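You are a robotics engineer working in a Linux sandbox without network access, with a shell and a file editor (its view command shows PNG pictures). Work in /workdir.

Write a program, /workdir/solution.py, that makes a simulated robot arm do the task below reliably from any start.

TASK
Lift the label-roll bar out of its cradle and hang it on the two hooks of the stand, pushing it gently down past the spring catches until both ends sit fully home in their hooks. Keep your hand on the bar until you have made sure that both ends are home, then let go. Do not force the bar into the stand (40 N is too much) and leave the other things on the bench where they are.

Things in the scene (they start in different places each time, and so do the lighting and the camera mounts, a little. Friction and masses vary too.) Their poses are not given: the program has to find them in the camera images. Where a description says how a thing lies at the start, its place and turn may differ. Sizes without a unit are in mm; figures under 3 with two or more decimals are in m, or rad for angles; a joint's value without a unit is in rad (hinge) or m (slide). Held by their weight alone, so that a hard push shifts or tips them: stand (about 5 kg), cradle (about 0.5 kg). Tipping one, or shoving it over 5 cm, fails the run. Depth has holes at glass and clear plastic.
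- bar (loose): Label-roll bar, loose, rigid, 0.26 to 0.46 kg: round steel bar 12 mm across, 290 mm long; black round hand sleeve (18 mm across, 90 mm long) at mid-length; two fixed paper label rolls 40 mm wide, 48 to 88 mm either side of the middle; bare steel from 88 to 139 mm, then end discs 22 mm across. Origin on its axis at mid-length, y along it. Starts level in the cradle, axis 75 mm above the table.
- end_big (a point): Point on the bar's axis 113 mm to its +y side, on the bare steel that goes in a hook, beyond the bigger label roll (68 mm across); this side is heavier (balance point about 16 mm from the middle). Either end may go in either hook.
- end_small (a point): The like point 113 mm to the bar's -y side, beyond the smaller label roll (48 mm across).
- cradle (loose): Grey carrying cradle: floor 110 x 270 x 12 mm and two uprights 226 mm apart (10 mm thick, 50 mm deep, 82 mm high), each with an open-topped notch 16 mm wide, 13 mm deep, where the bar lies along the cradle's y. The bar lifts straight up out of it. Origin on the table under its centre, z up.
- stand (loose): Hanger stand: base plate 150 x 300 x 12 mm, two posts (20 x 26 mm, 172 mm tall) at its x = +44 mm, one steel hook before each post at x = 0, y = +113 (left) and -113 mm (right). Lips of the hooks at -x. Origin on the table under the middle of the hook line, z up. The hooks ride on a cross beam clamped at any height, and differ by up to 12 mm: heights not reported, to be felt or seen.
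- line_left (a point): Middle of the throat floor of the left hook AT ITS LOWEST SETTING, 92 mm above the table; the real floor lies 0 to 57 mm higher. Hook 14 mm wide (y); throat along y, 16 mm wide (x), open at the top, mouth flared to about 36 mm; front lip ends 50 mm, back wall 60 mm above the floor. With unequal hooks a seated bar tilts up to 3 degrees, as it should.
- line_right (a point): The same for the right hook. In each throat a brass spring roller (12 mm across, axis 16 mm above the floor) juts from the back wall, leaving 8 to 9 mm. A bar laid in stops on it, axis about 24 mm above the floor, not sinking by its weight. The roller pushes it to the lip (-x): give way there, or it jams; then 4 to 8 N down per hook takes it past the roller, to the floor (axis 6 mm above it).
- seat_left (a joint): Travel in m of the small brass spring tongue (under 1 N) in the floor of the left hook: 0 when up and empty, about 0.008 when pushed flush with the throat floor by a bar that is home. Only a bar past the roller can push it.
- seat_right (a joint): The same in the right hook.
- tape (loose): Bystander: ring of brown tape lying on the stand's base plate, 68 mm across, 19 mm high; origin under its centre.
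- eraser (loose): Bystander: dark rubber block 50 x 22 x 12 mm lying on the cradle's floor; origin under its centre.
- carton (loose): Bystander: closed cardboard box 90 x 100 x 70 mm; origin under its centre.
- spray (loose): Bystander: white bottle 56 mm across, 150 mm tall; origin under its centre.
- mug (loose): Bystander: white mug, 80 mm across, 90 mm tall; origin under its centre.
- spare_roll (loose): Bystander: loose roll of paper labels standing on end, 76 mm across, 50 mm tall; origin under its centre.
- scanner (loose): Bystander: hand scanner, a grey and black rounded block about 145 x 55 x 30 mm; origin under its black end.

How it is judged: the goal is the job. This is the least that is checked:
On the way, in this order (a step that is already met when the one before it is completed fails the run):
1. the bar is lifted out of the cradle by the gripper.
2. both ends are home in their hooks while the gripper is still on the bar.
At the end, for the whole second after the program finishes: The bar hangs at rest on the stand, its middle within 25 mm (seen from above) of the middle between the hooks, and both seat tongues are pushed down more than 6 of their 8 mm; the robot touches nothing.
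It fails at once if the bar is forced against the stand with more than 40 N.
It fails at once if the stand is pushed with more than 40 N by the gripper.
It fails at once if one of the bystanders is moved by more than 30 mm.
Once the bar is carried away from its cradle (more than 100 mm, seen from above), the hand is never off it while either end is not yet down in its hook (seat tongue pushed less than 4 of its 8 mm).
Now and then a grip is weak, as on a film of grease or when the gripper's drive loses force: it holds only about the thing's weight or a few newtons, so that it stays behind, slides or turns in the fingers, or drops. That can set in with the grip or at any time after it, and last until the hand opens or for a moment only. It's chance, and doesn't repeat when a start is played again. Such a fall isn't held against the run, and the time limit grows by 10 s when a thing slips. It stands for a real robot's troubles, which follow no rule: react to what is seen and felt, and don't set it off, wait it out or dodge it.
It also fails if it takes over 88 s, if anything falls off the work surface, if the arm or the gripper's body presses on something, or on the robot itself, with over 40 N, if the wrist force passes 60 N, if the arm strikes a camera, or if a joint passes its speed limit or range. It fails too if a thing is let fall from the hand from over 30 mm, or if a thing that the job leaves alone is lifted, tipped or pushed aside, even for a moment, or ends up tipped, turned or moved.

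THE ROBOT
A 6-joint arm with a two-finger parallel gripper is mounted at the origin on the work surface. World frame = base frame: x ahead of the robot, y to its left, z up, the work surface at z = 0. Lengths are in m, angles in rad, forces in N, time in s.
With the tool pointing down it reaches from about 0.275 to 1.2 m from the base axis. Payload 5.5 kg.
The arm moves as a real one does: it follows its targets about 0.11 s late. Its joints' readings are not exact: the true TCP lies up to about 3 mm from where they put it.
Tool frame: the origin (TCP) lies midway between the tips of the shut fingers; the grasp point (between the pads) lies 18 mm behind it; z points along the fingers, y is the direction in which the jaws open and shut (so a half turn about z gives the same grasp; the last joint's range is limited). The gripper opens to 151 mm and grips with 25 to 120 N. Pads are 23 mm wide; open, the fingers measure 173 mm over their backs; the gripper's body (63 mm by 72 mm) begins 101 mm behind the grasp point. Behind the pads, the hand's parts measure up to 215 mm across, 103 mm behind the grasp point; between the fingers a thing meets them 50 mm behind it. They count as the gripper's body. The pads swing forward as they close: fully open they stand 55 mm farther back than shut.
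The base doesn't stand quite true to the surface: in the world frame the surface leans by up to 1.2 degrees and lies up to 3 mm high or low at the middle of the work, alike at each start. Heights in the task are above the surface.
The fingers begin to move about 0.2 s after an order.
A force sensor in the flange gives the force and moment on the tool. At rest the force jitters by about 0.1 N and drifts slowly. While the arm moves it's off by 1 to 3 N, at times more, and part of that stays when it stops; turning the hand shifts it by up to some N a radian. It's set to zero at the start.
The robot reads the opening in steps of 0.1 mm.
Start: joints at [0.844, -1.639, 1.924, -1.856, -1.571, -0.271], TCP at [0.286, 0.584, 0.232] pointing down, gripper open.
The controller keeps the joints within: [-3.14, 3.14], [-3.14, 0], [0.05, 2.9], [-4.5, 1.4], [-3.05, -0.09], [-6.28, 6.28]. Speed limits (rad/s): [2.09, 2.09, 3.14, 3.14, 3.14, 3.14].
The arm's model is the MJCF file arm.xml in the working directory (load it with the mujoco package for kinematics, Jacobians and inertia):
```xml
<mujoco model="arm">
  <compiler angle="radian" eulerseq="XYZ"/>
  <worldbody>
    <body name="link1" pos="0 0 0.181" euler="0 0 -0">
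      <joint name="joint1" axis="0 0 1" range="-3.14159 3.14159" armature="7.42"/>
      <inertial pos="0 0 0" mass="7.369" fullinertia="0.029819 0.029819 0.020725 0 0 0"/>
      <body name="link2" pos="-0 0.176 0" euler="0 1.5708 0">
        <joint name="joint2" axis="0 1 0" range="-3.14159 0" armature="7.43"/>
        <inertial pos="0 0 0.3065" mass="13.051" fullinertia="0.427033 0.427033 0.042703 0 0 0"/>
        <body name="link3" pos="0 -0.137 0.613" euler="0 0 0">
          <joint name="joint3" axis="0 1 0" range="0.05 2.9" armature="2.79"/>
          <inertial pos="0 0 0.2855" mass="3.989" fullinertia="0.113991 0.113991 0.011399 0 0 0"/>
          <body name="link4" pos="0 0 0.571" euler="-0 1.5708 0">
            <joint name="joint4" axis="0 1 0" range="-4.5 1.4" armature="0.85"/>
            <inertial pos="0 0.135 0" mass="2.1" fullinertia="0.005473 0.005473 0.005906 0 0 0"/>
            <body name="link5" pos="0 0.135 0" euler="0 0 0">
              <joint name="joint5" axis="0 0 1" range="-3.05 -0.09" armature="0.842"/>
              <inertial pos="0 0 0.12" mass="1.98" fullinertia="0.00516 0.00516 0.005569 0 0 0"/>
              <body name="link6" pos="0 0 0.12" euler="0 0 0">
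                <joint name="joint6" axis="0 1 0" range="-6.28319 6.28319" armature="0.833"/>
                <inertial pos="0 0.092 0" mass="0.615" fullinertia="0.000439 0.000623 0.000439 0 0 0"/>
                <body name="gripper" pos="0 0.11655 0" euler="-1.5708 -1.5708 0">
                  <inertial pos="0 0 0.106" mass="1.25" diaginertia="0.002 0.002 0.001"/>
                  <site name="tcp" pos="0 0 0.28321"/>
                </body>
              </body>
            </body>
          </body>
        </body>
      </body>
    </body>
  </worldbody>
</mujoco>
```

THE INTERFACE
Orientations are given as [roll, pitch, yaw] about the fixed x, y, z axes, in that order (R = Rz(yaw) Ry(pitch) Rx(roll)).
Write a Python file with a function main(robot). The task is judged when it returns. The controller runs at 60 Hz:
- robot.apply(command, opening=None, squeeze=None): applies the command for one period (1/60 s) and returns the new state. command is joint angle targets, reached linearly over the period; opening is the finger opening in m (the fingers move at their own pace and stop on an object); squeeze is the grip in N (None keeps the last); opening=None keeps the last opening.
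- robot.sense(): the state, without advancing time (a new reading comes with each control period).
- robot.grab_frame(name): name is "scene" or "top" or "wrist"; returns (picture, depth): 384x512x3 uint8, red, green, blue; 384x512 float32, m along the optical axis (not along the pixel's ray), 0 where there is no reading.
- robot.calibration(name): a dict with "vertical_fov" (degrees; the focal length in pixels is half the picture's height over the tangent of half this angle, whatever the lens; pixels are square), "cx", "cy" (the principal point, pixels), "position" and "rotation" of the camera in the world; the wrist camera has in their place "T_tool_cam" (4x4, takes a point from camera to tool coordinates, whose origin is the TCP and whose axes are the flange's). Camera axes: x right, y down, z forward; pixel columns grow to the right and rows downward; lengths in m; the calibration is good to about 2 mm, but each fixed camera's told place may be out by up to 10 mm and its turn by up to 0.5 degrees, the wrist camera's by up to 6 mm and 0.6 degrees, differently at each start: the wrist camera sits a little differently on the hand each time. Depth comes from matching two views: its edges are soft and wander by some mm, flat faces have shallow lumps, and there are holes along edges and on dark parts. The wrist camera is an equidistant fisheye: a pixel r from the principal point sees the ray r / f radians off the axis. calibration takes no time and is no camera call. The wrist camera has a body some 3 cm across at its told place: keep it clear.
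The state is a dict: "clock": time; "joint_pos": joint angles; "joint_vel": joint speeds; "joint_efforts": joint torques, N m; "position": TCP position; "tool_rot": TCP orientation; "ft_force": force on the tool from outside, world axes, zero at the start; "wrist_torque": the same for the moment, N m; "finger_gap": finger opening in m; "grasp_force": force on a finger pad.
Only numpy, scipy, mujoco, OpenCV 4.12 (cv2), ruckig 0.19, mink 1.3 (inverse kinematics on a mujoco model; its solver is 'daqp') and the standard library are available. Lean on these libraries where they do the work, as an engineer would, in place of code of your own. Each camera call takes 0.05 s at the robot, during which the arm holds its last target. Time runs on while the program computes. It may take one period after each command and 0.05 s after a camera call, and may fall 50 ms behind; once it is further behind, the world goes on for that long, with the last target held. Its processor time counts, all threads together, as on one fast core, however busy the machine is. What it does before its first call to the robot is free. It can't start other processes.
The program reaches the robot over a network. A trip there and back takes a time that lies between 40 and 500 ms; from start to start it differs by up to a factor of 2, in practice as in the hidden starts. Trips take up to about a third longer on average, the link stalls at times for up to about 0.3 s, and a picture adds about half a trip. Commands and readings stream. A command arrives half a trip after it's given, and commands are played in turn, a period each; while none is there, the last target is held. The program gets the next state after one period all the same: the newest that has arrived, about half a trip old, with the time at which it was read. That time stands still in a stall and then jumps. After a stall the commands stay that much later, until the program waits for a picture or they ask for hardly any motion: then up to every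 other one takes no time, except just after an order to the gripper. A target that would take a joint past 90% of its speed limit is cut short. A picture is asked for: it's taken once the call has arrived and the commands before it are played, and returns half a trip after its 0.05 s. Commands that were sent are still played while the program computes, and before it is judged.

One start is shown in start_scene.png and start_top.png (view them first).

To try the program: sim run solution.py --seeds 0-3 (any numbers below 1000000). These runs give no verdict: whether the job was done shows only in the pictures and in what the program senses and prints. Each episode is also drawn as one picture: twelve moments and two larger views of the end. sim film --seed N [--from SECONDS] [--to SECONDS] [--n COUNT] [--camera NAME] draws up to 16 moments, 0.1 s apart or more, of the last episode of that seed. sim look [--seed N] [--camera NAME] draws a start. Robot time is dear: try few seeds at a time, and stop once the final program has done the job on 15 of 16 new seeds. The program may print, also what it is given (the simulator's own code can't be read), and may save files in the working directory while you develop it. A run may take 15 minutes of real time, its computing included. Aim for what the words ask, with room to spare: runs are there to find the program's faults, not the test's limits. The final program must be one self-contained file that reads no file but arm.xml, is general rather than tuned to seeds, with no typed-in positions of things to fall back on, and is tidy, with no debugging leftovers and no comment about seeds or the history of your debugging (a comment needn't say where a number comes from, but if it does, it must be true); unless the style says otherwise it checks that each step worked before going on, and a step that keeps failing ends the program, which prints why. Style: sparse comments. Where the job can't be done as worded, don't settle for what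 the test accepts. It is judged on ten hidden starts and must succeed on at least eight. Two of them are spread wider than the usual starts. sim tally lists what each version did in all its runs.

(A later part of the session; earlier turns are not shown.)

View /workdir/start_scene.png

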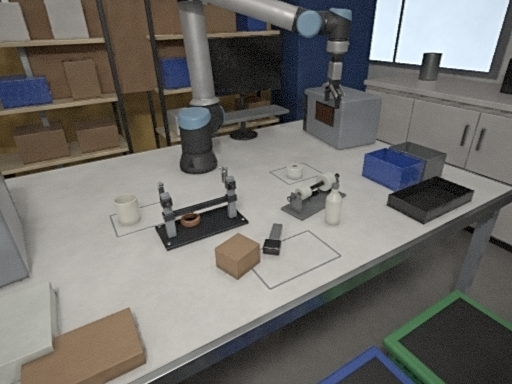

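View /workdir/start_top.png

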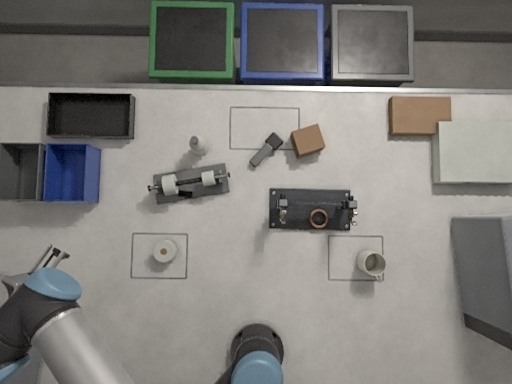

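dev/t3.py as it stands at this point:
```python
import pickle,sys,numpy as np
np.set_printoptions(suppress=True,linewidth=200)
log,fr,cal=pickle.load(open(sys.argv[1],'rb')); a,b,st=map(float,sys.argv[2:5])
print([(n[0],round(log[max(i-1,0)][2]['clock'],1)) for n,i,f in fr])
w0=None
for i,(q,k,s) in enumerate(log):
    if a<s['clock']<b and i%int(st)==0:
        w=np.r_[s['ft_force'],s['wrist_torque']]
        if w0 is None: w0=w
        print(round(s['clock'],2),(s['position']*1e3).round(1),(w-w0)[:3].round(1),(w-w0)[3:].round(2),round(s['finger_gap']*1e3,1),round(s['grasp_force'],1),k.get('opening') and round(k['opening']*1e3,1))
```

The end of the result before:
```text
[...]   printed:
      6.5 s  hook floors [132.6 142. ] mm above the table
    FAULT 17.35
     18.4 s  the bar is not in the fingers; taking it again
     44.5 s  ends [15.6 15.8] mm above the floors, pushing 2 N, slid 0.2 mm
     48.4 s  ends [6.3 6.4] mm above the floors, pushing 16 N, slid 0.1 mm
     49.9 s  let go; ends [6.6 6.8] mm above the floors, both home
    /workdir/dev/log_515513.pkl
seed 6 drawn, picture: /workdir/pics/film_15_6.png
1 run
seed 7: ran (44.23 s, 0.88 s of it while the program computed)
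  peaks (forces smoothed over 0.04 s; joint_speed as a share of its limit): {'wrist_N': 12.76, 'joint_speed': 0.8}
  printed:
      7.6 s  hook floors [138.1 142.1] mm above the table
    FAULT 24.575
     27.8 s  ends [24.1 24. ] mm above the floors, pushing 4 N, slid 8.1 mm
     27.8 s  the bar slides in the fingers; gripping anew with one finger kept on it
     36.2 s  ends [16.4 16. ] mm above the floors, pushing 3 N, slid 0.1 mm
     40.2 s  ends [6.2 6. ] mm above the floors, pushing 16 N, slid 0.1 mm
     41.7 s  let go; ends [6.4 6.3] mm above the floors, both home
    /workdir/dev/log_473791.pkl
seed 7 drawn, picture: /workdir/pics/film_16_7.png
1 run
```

```bash
cd /workdir; python3 dev/t3.py dev/log_473791.pkl 24 34 6; sim film --seed 6 --from 17 --to 34 --n 16; python3 - <<'E'
import pickle,numpy as np
log,fr,cal=pickle.load(open('/workdir/dev/log_515513.pkl','rb'))
q=np.array([l[0] for l in log]); v=np.abs(np.diff(q,axis=0))*60/[2.09,2.09,3.14,3.14,3.14,3.14]; print(v.max(0),[log[i][2]['clock'] for i in v.argmax(0)])
F=np.array([l[2]['ft_force'] for l in log]); d=np.linalg.norm(F[6:]-F[:-6],axis=1); print([(round(log[i][2]['clock'],1),round(d[i])) for i in np.where(d>7)[0]])
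E
```

```text
[('t', 0.0), ('w', 4.3), ('w', 7.4), ('w', 9.6), ('w', 10.1), ('w', 13.9), ('w', 15.2), ('w', 16.8), ('w', 19.3), ('w', 20.5), ('w', 21.5), ('w', 27.6), ('w', 33.0), ('w', 35.9), ('w', 40.0), ('w', 41.4)]
24.06 [ 403.  -200.6  160.3] [0. 0. 0.] [0. 0. 0.] 12.6 81.9 None
24.14 [ 403.  -200.6  159.2] [ 0.4 -0.   0.1] [-0.02 -0.03 -0.01] 12.6 81.9 None
24.25 [ 403.  -200.6  157.6] [0.4 0.5 0.4] [ 0.01 -0.02 -0.  ] 12.6 81.9 None
24.34 [ 403.  -200.6  156.3] [0.4 0.3 0.7] [0.01 0.01 0.01] 12.6 81.9 None
24.46 [ 402.9 -200.6  154.7] [ 0.1 -0.5  0. ] [-0.02  0.02  0.02] 12.6 81.9 None
24.54 [ 402.9 -200.6  153.5] [ 0.4 -0.5  0.1] [-0.02  0.04  0.01] 12.6 81.9 None
24.67 [ 402.9 -200.6  152.4] [-0.1  0.1  0.6] [0.02 0.04 0.02] 12.6 81.9 None
24.75 [ 402.9 -200.6  152.1] [-0.  -0.   0.7] [0.01 0.06 0.03] 12.6 81.9 None
24.86 [ 402.9 -200.6  151.6] [0.4 0.1 1. ] [0.02 0.07 0.03] 12.6 81.9 None
24.94 [ 402.9 -200.6  151.3] [1.  0.2 0.6] [0.03 0.06 0.02] 12.6 81.9 None
25.05 [ 402.8 -200.6  150.8] [-0.7  0.2  2.5] [0.16 0.48 0.13] 17.9 0.8 None
25.17 [ 402.9 -200.6  150.5] [-2.5  1.7  5.3] [0.59 1.14 0.1 ] 18.1 0.9 None
25.26 [ 402.9 -200.6  150.2] [-2.3  1.6  5.5] [0.56 1.16 0.11] 18.1 0.9 None
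25.37 [ 402.9 -200.7  149.7] [-2.2  1.6  5.7] [0.54 1.15 0.1 ] 18.1 0.9 None
25.46 [ 402.8 -200.7  149.4] [-2.3  1.5  5.4] [0.53 1.15 0.11] 18.1 0.9 None
25.56 [ 402.8 -200.7  149.1] [-2.3  1.6  6. ] [0.51 1.16 0.11] 18.1 0.9 None
25.66 [ 402.8 -200.7  148.7] [-2.3  0.9  5.6] [0.48 1.15 0.11] 18.1 0.9 None
25.75 [ 402.8 -200.7  148.4] [-2.2  1.3  5.4] [0.47 1.14 0.12] 18.1 0.9 None
25.85 [ 402.8 -200.7  148.1] [-2.1  1.3  5.3] [0.45 1.14 0.11] 18.1 0.9 None
25.97 [ 402.8 -200.7  147.7] [-2.5  1.3  5. ] [0.42 1.13 0.11] 18.1 0.8 None
26.06 [ 402.8 -200.7  147.4] [-2.6  1.   4.9] [0.4  1.13 0.11] 18.1 0.8 None
26.16 [ 402.8 -200.7  147. ] [-2.8  1.1  4.8] [0.39 1.13 0.11] 18.1 0.8 None
26.24 [ 402.8 -200.7  146.7] [-2.7  1.6  4.5] [0.37 1.13 0.12] 18.1 0.8 None
26.37 [ 402.8 -200.7  146.3] [-2.7  1.7  5.1] [0.35 1.12 0.11] 18.1 0.8 None
26.46 [ 402.8 -200.7  146. ] [-2.3  1.5  4.5] [0.33 1.11 0.11] 18.1 0.8 None
26.56 [ 402.8 -200.7  145.6] [-2.2  1.3  4.6] [0.32 1.08 0.12] 18.1 0.8 None
26.66 [ 402.8 -200.7  145.3] [-1.8  0.7  4.8] [0.28 1.08 0.1 ] 18.1 0.7 None
26.76 [ 402.7 -200.7  144.9] [-1.9  1.2  4.2] [0.27 1.07 0.12] 18.1 0.7 None
26.86 [ 402.7 -200.7  144.6] [-1.8  1.2  4.4] [0.25 1.06 0.11] 18.1 0.7 None
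26.94 [ 402.7 -200.7  144.3] [-1.8  1.   4.2] [0.24 1.05 0.11] 18.1 0.7 None
27.06 [ 402.7 -200.7  143.9] [-1.7  0.7  4.4] [0.23 1.07 0.11] 18.1 0.7 None
27.15 [ 402.7 -200.7  143.5] [-1.7  0.7  4.8] [0.21 1.08 0.11] 18.1 0.7 None
27.26 [ 402.7 -200.8  143.1] [-1.6  0.3  4.7] [0.18 1.08 0.12] 18.1 0.7 None
27.36 [ 402.7 -200.8  142.8] [-2.1  0.5  4.4] [0.16 1.09 0.11] 18.1 0.7 None
27.44 [ 402.7 -200.8  142.4] [-2.   0.5  4.3] [0.15 1.09 0.12] 18.1 0.7 None
27.53 [ 402.7 -200.8  142.1] [-2.2  0.4  4.2] [0.11 1.08 0.11] 18.1 0.7 None
27.86 [ 402.7 -200.8  142. ] [-2.   0.4  4.5] [0.14 1.1  0.12] 18.1 0.7 None
28.0 [ 402.7 -200.8  142. ] [-2.3  0.6  4.5] [0.13 1.11 0.12] 18.1 0.7 None
28.1 [ 402.5 -200.7  142.1] [ 0.9 -0.9  3.3] [-0.28 -0.12  0.14] 18.1 1.1 None
28.23 [ 402.4 -200.7  142.3] [ 2.8 -1.   2.7] [-0.43 -0.84  0.15] 18.1 2.0 None
28.32 [ 402.4 -200.7  142.3] [ 3.4 -1.   2.7] [-0.47 -1.03  0.15] 18.1 2.3 None
28.41 [ 402.4 -200.7  142.3] [ 3.7 -1.3  2.9] [-0.49 -1.13  0.16] 18.1 2.4 None
28.52 [ 402.4 -200.6  142.3] [ 4.  -1.3  2.9] [-0.5  -1.21  0.15] 18.1 2.5 None
28.62 [ 402.4 -200.6  142.3] [ 4.3 -1.1  2.8] [-0.53 -1.27  0.16] 18.1 2.6 None
28.72 [ 402.4 -200.6  142.3] [ 4.1 -1.4  2.8] [-0.55 -1.31  0.16] 18.1 2.7 18.5
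28.79 [ 402.4 -200.6  142.3] [ 4.4 -1.3  2.7] [-0.56 -1.35  0.16] 18.1 2.7 19.3
28.92 [ 402.3 -200.6  142.4] [ 4.6 -1.4  2.4] [-0.57 -1.41  0.16] 18.1 2.8 20.2
29.01 [ 402.3 -200.6  142.4] [ 4.5 -1.6  2.5] [-0.57 -1.5   0.16] 18.1 2.9 21.0
29.12 [ 401.9 -200.5  142.4] [ 5.6 -1.2  2.3] [-0.66 -1.61  0.16] 18.9 3.1 21.9
29.21 [ 401.6 -200.3  142.4] [ 5.3 -1.1  2.3] [-0.62 -1.49  0.15] 19.6 2.9 22.7
29.32 [ 401.1 -200.2  142.4] [ 5.  -1.5  2.6] [-0.65 -1.5   0.15] 20.6 3.0 23.6
29.42 [ 400.7 -200.   142.4] [ 5.3 -1.4  2.3] [-0.71 -1.6   0.17] 21.5 3.1 24.5
29.52 [ 400.3 -199.8  142.4] [ 5.6 -1.2  2.4] [-0.71 -1.62  0.15] 22.3 3.1 25.3
29.61 [ 400.  -199.7  142.4] [ 4.7 -1.1  2.6] [-0.68 -1.53  0.16] 23.1 3.0 26.2
29.73 [ 399.5 -199.5  142.5] [ 4.9 -1.8  2. ] [-0.75 -1.58  0.17] 24.0 3.1 27.0
29.81 [ 399.2 -199.4  142.8] [ 4.6 -1.6  2.3] [-0.72 -1.55  0.17] 24.8 3.1 27.9
29.93 [ 398.7 -199.2  143.3] [ 4.7 -1.7  2.3] [-0.73 -1.56  0.16] 25.7 3.1 28.7
30.02 [ 398.3 -199.   143.7] [ 5.  -1.6  2.3] [-0.73 -1.62  0.17] 26.6 3.1 29.6
30.11 [ 398.  -198.9  144.1] [ 4.4 -1.3  2.3] [-0.69 -1.53  0.17] 27.3 3.0 30.0
30.2 [ 397.6 -198.7  144.5] [ 4.4 -1.2  2.8] [-0.71 -1.59  0.16] 28.1 3.1 30.0
30.29 [ 397.2 -198.6  144.9] [ 4.  -1.8  2.8] [-0.68 -1.5   0.18] 28.9 3.0 30.0
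30.4 [ 396.9 -198.4  145.4] [ 4.1 -1.4  2.4] [-0.66 -1.37  0.16] 29.8 2.8 30.0
30.52 [ 396.8 -198.4  145.9] [ 4.7 -1.2  2.5] [-0.75 -1.59  0.16] 30.0 3.1 29.5
30.62 [ 396.8 -198.4  146.3] [ 4.7 -1.2  2.5] [-0.75 -1.63  0.17] 30.0 3.1 28.5
30.72 [ 396.7 -198.4  146.7] [ 4.6 -0.9  2.4] [-0.75 -1.66  0.16] 30.0 3.2 27.5
30.82 [ 396.8 -198.3  147.2] [ 3.5 -0.9  2.5] [-0.55 -1.26  0.16] 30.0 2.6 26.5
30.92 [ 397.2 -198.5  147.6] [ 4.7 -1.   1.9] [-0.55 -1.54  0.16] 29.2 2.9 25.5
31.02 [ 397.7 -198.7  148. ] [ 4.8 -1.3  1.9] [-0.54 -1.59  0.17] 28.2 3.0 24.5
31.12 [ 398.2 -198.9  148.5] [ 5.3 -1.2  2. ] [-0.6  -1.73  0.17] 27.1 3.1 23.5
31.22 [ 398.6 -199.   148.9] [ 5.2 -1.1  2. ] [-0.55 -1.69  0.16] 26.1 3.1 22.5
31.32 [ 399.1 -199.2  149.3] [ 5.4 -1.3  2.5] [-0.58 -1.77  0.18] 25.0 3.2 21.5
31.42 [ 399.5 -199.4  149.7] [ 5.  -1.   2.4] [-0.54 -1.7   0.17] 24.2 3.1 20.5
31.51 [ 399.9 -199.6  150.1] [ 5.1 -1.2  2.2] [-0.54 -1.74  0.18] 23.2 3.1 19.5
31.62 [ 400.4 -199.8  150.2] [ 4.8 -1.2  2.6] [-0.49 -1.7   0.17] 22.2 3.0 18.5
31.71 [ 400.9 -199.9  150.2] [ 5.3 -1.   2.8] [-0.5  -1.79  0.18] 21.2 3.1 17.5
31.82 [ 401.4 -200.1  150.2] [ 4.8 -0.8  3. ] [-0.43 -1.71  0.17] 20.1 3.0 16.5
31.92 [ 401.8 -200.3  150.2] [ 4.4 -0.9  3.1] [-0.39 -1.72  0.18] 19.2 3.0 16.0
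32.01 [ 402.2 -200.5  150.2] [ 5.6 -1.2  3.3] [-0.51 -2.16  0.19] 18.3 3.6 16.0
32.08 [ 402.4 -200.6  150.3] [ 7.1 -1.   3.2] [-0.57 -2.56  0.18] 17.6 5.6 None
32.21 [ 402.4 -200.6  150.3] [ 6.4 -0.2  5.2] [-0.35 -2.24  0.15] 16.7 18.6 None
32.28 [ 402.4 -200.6  150.4] [ 6.2 -0.4  4.8] [-0.35 -2.26  0.15] 16.6 19.7 None
32.42 [ 402.4 -200.6  150.4] [5.3 0.6 8.5] [ 0.01 -1.79  0.11] 15.4 37.9 None
32.52 [ 402.4 -200.6  150.5] [4.5 1.2 7.5] [ 0.09 -1.64  0.07] 12.3 83.1 None
32.62 [ 402.4 -200.6  150.5] [4.7 1.3 7.6] [ 0.09 -1.64  0.07] 12.3 83.1 None
32.71 [ 402.4 -200.6  150.5] [4.7 1.3 7.7] [ 0.09 -1.64  0.07] 12.3 83.1 None
32.81 [ 402.4 -200.6  150.5] [4.6 1.1 7.4] [ 0.08 -1.64  0.08] 12.3 83.1 None
32.92 [ 402.4 -200.6  150.5] [4.6 1.2 7.6] [ 0.08 -1.64  0.06] 12.3 83.1 None
33.0 [ 402.4 -200.6  150.5] [4.9 1.2 7.9] [ 0.09 -1.63  0.07] 12.3 83.1 None
33.33 [ 402.4 -200.6  150.5] [4.7 1.1 7.5] [ 0.09 -1.65  0.07] 12.3 83.1 None
33.44 [ 402.4 -200.6  150.5] [4.8 1.4 7.6] [ 0.09 -1.63  0.07] 12.3 83.1 None
33.55 [ 402.4 -200.6  150.4] [4.1 1.8 9.4] [ 0.34 -1.32  0.05] 12.3 83.3 None
33.65 [ 402.5 -200.6  150.4] [ 2.7  2.7 10.6] [ 0.61 -0.91  0.02] 12.3 83.6 None
33.75 [ 402.5 -200.6  150.1] [ 2.9  2.5 10.7] [ 0.56 -0.84  0.02] 12.3 83.6 None
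33.86 [ 402.5 -200.6  149.8] [ 2.5  2.2 10.6] [ 0.51 -0.75  0.03] 12.3 83.6 None
33.95 [ 402.5 -200.7  149.6] [ 2.7  1.8 10.2] [ 0.42 -0.72  0.03] 12.3 83.6 None
picture: /workdir/pics/part_0_6.png
[0.99250172 0.3964387  0.21748745 0.21071413 0.03692424 0.82452847] [23.875, 23.525, 26.6083, 10.3417, 36.0083, 23.8583]
[(10.5, 7), (10.6, 8), (10.7, 10), (10.7, 10), (10.7, 8), (12.8, 9), (12.8, 18), (12.9, 22), (12.9, 13), (12.9, 10), (12.9, 11), (12.9, 9), (12.9, 9), (13.0, 13), (13.8, 8), (13.8, 10), (13.8, 12), (13.9, 14), (13.9, 13), (13.9, 11), (13.9, 9), (18.7, 7), (20.4, 10), (20.4, 9), (20.4, 7), (29.1, 10), (29.1, 20), (29.1, 25), (29.1, 34), (29.1, 15), (29.2, 13), (29.2, 10), (29.2, 8), (29.2, 14), (29.2, 23), (30.1, 8), (30.1, 11), (30.1, 12), (30.1, 12), (30.1, 14), (30.2, 12), (30.2, 9), (48.6, 7), (48.6, 8)]
```

View /workdir/pics/part_0_6.png

```bash
cd /workdir; python3 dev/t3.py dev/log_515513.pkl 12.6 14.1 3;  python3 dev/t3.py dev/log_515513.pkl 28.9 30.3 3; python3 dev/t3.py dev/log_515513.pkl 21 25 15
```

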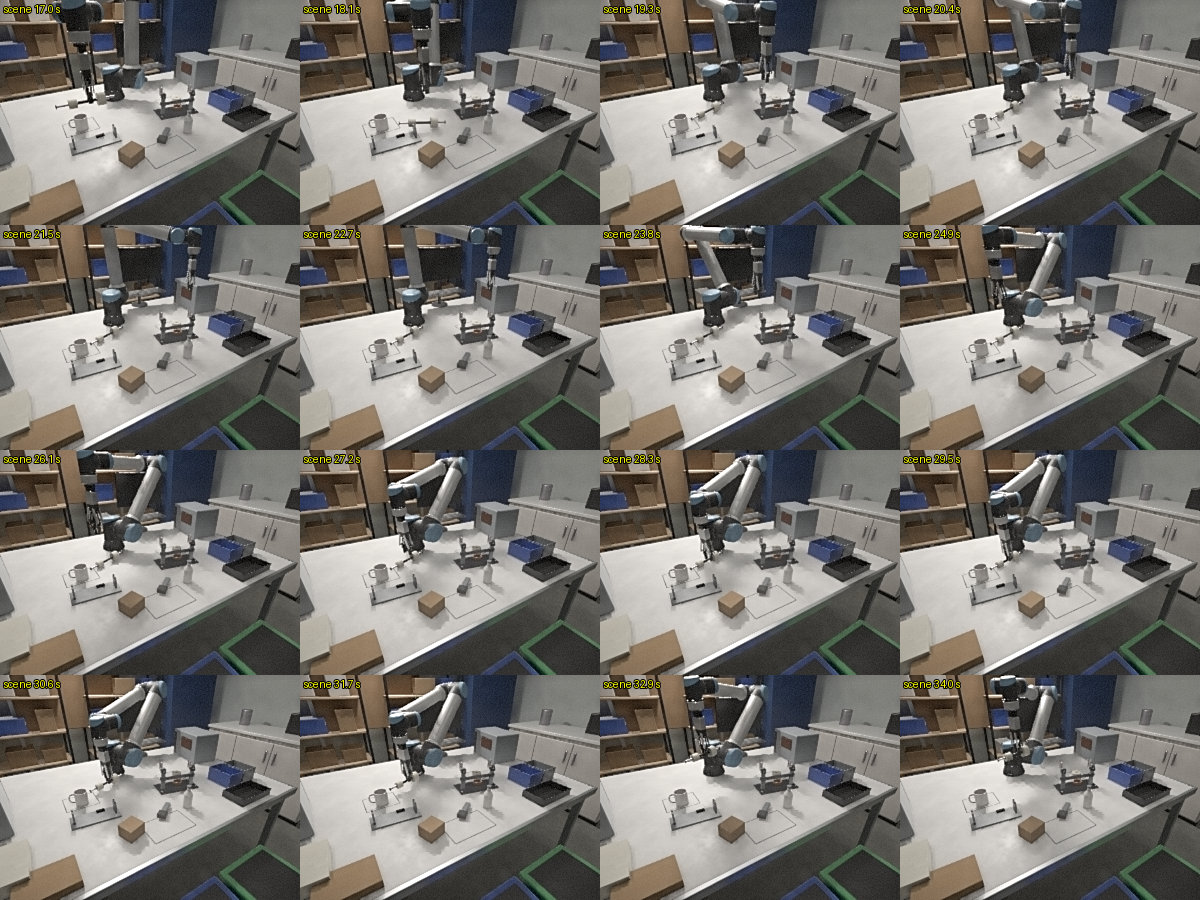

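```text
[('t', 0.0), ('w', 3.1), ('w', 6.2), ('w', 9.1), ('w', 9.6), ('w', 13.4), ('w', 14.6), ('w', 16.4), ('t', 21.7), ('w', 25.4), ('w', 25.9), ('w', 29.7), ('w', 31.0), ('w', 32.9), ('w', 35.5), ('w', 36.6), ('w', 37.7), ('w', 44.3), ('w', 47.9), ('w', 49.6)]
12.64 [ 550.4 -323.4   63.5] [0. 0. 0.] [0. 0. 0.] 50.0 0.0 None
12.67 [ 550.4 -323.4   63.5] [-0.2 -0.1 -0. ] [-0.01  0.   -0.01] 50.0 0.0 None
12.73 [ 550.4 -323.4   63.5] [-0.2 -0.   0. ] [0.   0.   0.01] 47.5 0.0 None
12.78 [ 550.4 -323.4   63.5] [-0.1 -0.  -0.2] [-0.  0. -0.] 41.0 0.0 None
12.84 [ 550.4 -323.4   63.5] [-0.3  0.2 -0.2] [ 0.  0. -0.] 30.4 0.0 None
12.88 [ 550.4 -323.4   63.5] [-0.3 -0.   0.2] [-0.01  0.   -0.  ] 23.7 0.0 None
12.94 [ 550.5 -323.5   63.6] [-2.5  5.7 16.5] [2.07 1.26 0.01] 15.1 39.9 None
12.98 [ 550.9 -323.8   64.2] [ 0.2  1.5 10.5] [ 0.45 -0.05  0.02] 11.8 82.4 None
13.02 [ 551.  -323.9   64.3] [0.5 1.9 8.5] [ 0.49 -0.1  -0.03] 11.8 82.1 None
13.08 [ 551.  -323.9   64.3] [0.3 1.6 9.1] [ 0.56 -0.05 -0.01] 11.8 82.2 None
13.13 [ 551.  -323.9   64.3] [0.1 1.9 9.2] [ 0.56 -0.04 -0.02] 11.8 82.2 None
13.18 [ 551.  -323.9   64.3] [0.1 1.8 9.3] [ 0.56 -0.04 -0.02] 11.8 82.2 None
13.24 [ 551.  -323.9   64.3] [0.1 1.9 9.2] [ 0.56 -0.05 -0.02] 11.8 82.2 None
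13.28 [ 551.  -323.9   64.3] [-0.   1.8  9.1] [ 0.55 -0.05 -0.02] 11.8 82.2 None
13.34 [ 551.  -323.9   64.3] [0.5 1.9 9.1] [ 0.55 -0.04 -0.02] 11.8 82.2 None
13.39 [ 551.  -323.9   64.3] [0.1 1.8 9.1] [ 0.55 -0.05 -0.02] 11.8 82.2 None
13.66 [ 551.  -323.9   64.3] [-0.   1.7  9.3] [ 0.56 -0.04 -0.02] 11.8 82.2 None
13.72 [ 551.  -323.9   64.3] [0.2 1.6 9.2] [ 0.56 -0.04 -0.02] 11.8 82.2 None
13.77 [ 551.  -323.9   64.3] [0.  2.1 9.3] [ 0.56 -0.04 -0.02] 11.8 82.2 None
13.82 [ 551.  -323.9   64.3] [0.1 2.1 9.4] [ 0.56 -0.03 -0.03] 11.8 82.2 None
13.86 [ 551.  -323.9   64.3] [0.4 1.4 8.4] [ 0.44 -0.16 -0.  ] 11.8 82.2 None
13.91 [ 551.  -323.8   64.4] [ 2.3 -0.7  2.7] [-0.25 -0.82  0.03] 11.8 82.4 None
13.96 [ 550.6 -323.6   64.7] [ 0.3  0.2 -5.5] [-0.04 -0.02  0.01] 11.7 82.7 None
14.02 [ 550.1 -323.1   65.9] [ 0.2  0.4 -5.9] [0.07 0.05 0.03] 11.7 82.7 None
14.05 [ 550.  -323.    67.2] [ 0.1  0.6 -5.7] [0.05 0.04 0.02] 11.7 82.7 None
[('t', 0.0), ('w', 3.1), ('w', 6.2), ('w', 9.1), ('w', 9.6), ('w', 13.4), ('w', 14.6), ('w', 16.4), ('t', 21.7), ('w', 25.4), ('w', 25.9), ('w', 29.7), ('w', 31.0), ('w', 32.9), ('w', 35.5), ('w', 36.6), ('w', 37.7), ('w', 44.3), ('w', 47.9), ('w', 49.6)]
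28.96 [ 248.5 -137.4   22. ] [0. 0. 0.] [0. 0. 0.] 50.0 0.0 None
29.01 [ 248.5 -137.4   22. ] [-0.1 -0.3  0.4] [-0.01 -0.01  0.01] 48.6 0.0 None
29.05 [ 248.5 -137.4   22. ] [ 0.1 -0.3  0.1] [-0.01  0.01  0.  ] 42.3 0.0 None
29.1 [ 248.5 -137.4   22. ] [ 0.3 -0.2  0. ] [-0.  0.  0.] 34.4 0.0 None
29.12 [ 248.5 -137.4   22. ] [ 0.1 -0.2  0.3] [-0.  0.  0.] 30.4 0.0 None
29.21 [ 248.5 -137.4   22. ] [7.4 3.  6.7] [ 0.93 -1.42 -0.12] 17.2 9.4 None
29.25 [ 248.7 -137.6   22.4] [-4.9 12.4 32. ] [5.95 2.11 0.01] 12.2 79.7 None
29.3 [ 248.8 -138.    22.7] [-0.7  2.  12.5] [ 1.1   0.13 -0.02] 12.0 82.0 None
29.35 [ 248.8 -138.1   22.7] [-0.5  2.1 12.3] [ 1.05  0.1  -0.02] 12.0 82.0 None
29.38 [ 248.8 -138.1   22.7] [-0.5  2.  12.5] [ 1.05  0.09 -0.02] 12.0 82.0 None
29.46 [ 248.8 -138.1   22.7] [-0.4  2.1 12.8] [ 1.05  0.1  -0.01] 12.0 82.0 None
29.51 [ 248.8 -138.1   22.7] [-0.7  2.1 12.7] [ 1.07  0.09 -0.01] 12.0 82.0 None
29.56 [ 248.8 -138.1   22.7] [-0.4  2.1 12.8] [ 1.05  0.09 -0.01] 12.0 82.0 None
29.6 [ 248.8 -138.1   22.7] [-0.2  1.8 12.6] [ 1.05  0.1  -0.02] 12.0 82.0 None
29.66 [ 248.8 -138.1   22.7] [-0.3  1.8 12.6] [ 1.05  0.09 -0.01] 12.0 82.0 None
29.94 [ 248.8 -138.1   22.7] [-0.5  2.1 12.5] [ 1.05  0.09 -0.01] 12.0 82.0 None
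29.98 [ 248.8 -138.1   22.7] [-0.2  2.1 12.6] [ 1.05  0.09 -0.02] 12.0 82.0 None
30.03 [ 248.8 -138.1   22.7] [-0.4  2.  12.5] [ 1.05  0.1  -0.02] 12.0 82.0 None
30.08 [ 248.8 -138.1   22.7] [-0.1  2.  12.6] [ 1.05  0.09 -0.02] 12.0 82.0 None
30.12 [ 248.8 -138.1   22.7] [-0.4  1.6 11.8] [ 0.93  0.03 -0.01] 12.0 82.0 None
30.18 [ 248.8 -138.    22.8] [ 0.7 -0.9  5.1] [-0.31 -0.45 -0.04] 11.8 82.3 None
30.21 [ 248.8 -138.    23. ] [ 0.7 -1.6  0.5] [-0.62 -0.42 -0.02] 11.7 82.5 None
30.28 [ 248.4 -137.2   24.1] [ 0.1 -0.  -4.3] [-0.08  0.02 -0.  ] 11.6 82.8 None
[('t', 0.0), ('w', 3.1), ('w', 6.2), ('w', 9.1), ('w', 9.6), ('w', 13.4), ('w', 14.6), ('w', 16.4), ('t', 21.7), ('w', 25.4), ('w', 25.9), ('w', 29.7), ('w', 31.0), ('w', 32.9), ('w', 35.5), ('w', 36.6), ('w', 37.7), ('w', 44.3), ('w', 47.9), ('w', 49.6)]
21.17 [316.8 522.9 260.2] [0. 0. 0.] [0. 0. 0.] 50.0 0.0 None
21.43 [290.1 575.8 260. ] [0.1 0.2 0.3] [-0.03  0.   -0.02] 50.0 0.0 None
21.66 [286.1 583.6 260. ] [ 1.9 -1.1  0.2] [-0.22 -0.15  0.03] 50.0 0.0 None
22.52 [286.1 583.6 260. ] [ 1.9 -1.1  0.1] [-0.22 -0.15  0.02] 50.0 0.0 None
22.74 [286.1 579.9 260. ] [ 1.8 -0.1 -0.5] [-0.11 -0.14  0.02] 50.0 0.0 None
23.0 [285.6 554.8 260. ] [1.7 1.  0.8] [-0.08 -0.15  0.02] 50.0 0.0 None
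23.26 [284.5 494.1 260.1] [ 1.3 -3.  -0.7] [-0.49 -0.1  -0.01] 50.0 0.0 None
23.51 [282.9 404.3 260.4] [ 1.  -0.  -0.3] [-0.1  -0.11  0.  ] 50.0 0.0 None
23.75 [280.9 290.6 260.6] [-0.3 -1.3 -0.6] [-0.18 -0.1  -0.01] 50.0 0.0 None
24.01 [278.3 157.7 260.5] [ 1.1  0.1 -0.7] [-0.35 -0.08  0.01] 50.0 0.0 None
24.23 [276.3  55.4 260.3] [-1.9 -0.6 -1.1] [-0.17 -0.03 -0.04] 50.0 0.0 None
24.52 [273.1 -73.8 260.1] [-2.  -2.1 -0.2] [-0.44 -0.01 -0.01] 50.0 0.0 None
24.75 [ 271.  -145.8  260. ] [-2.6 -1.9  0.2] [-0.43 -0.01 -0.  ] 50.0 0.0 None
```

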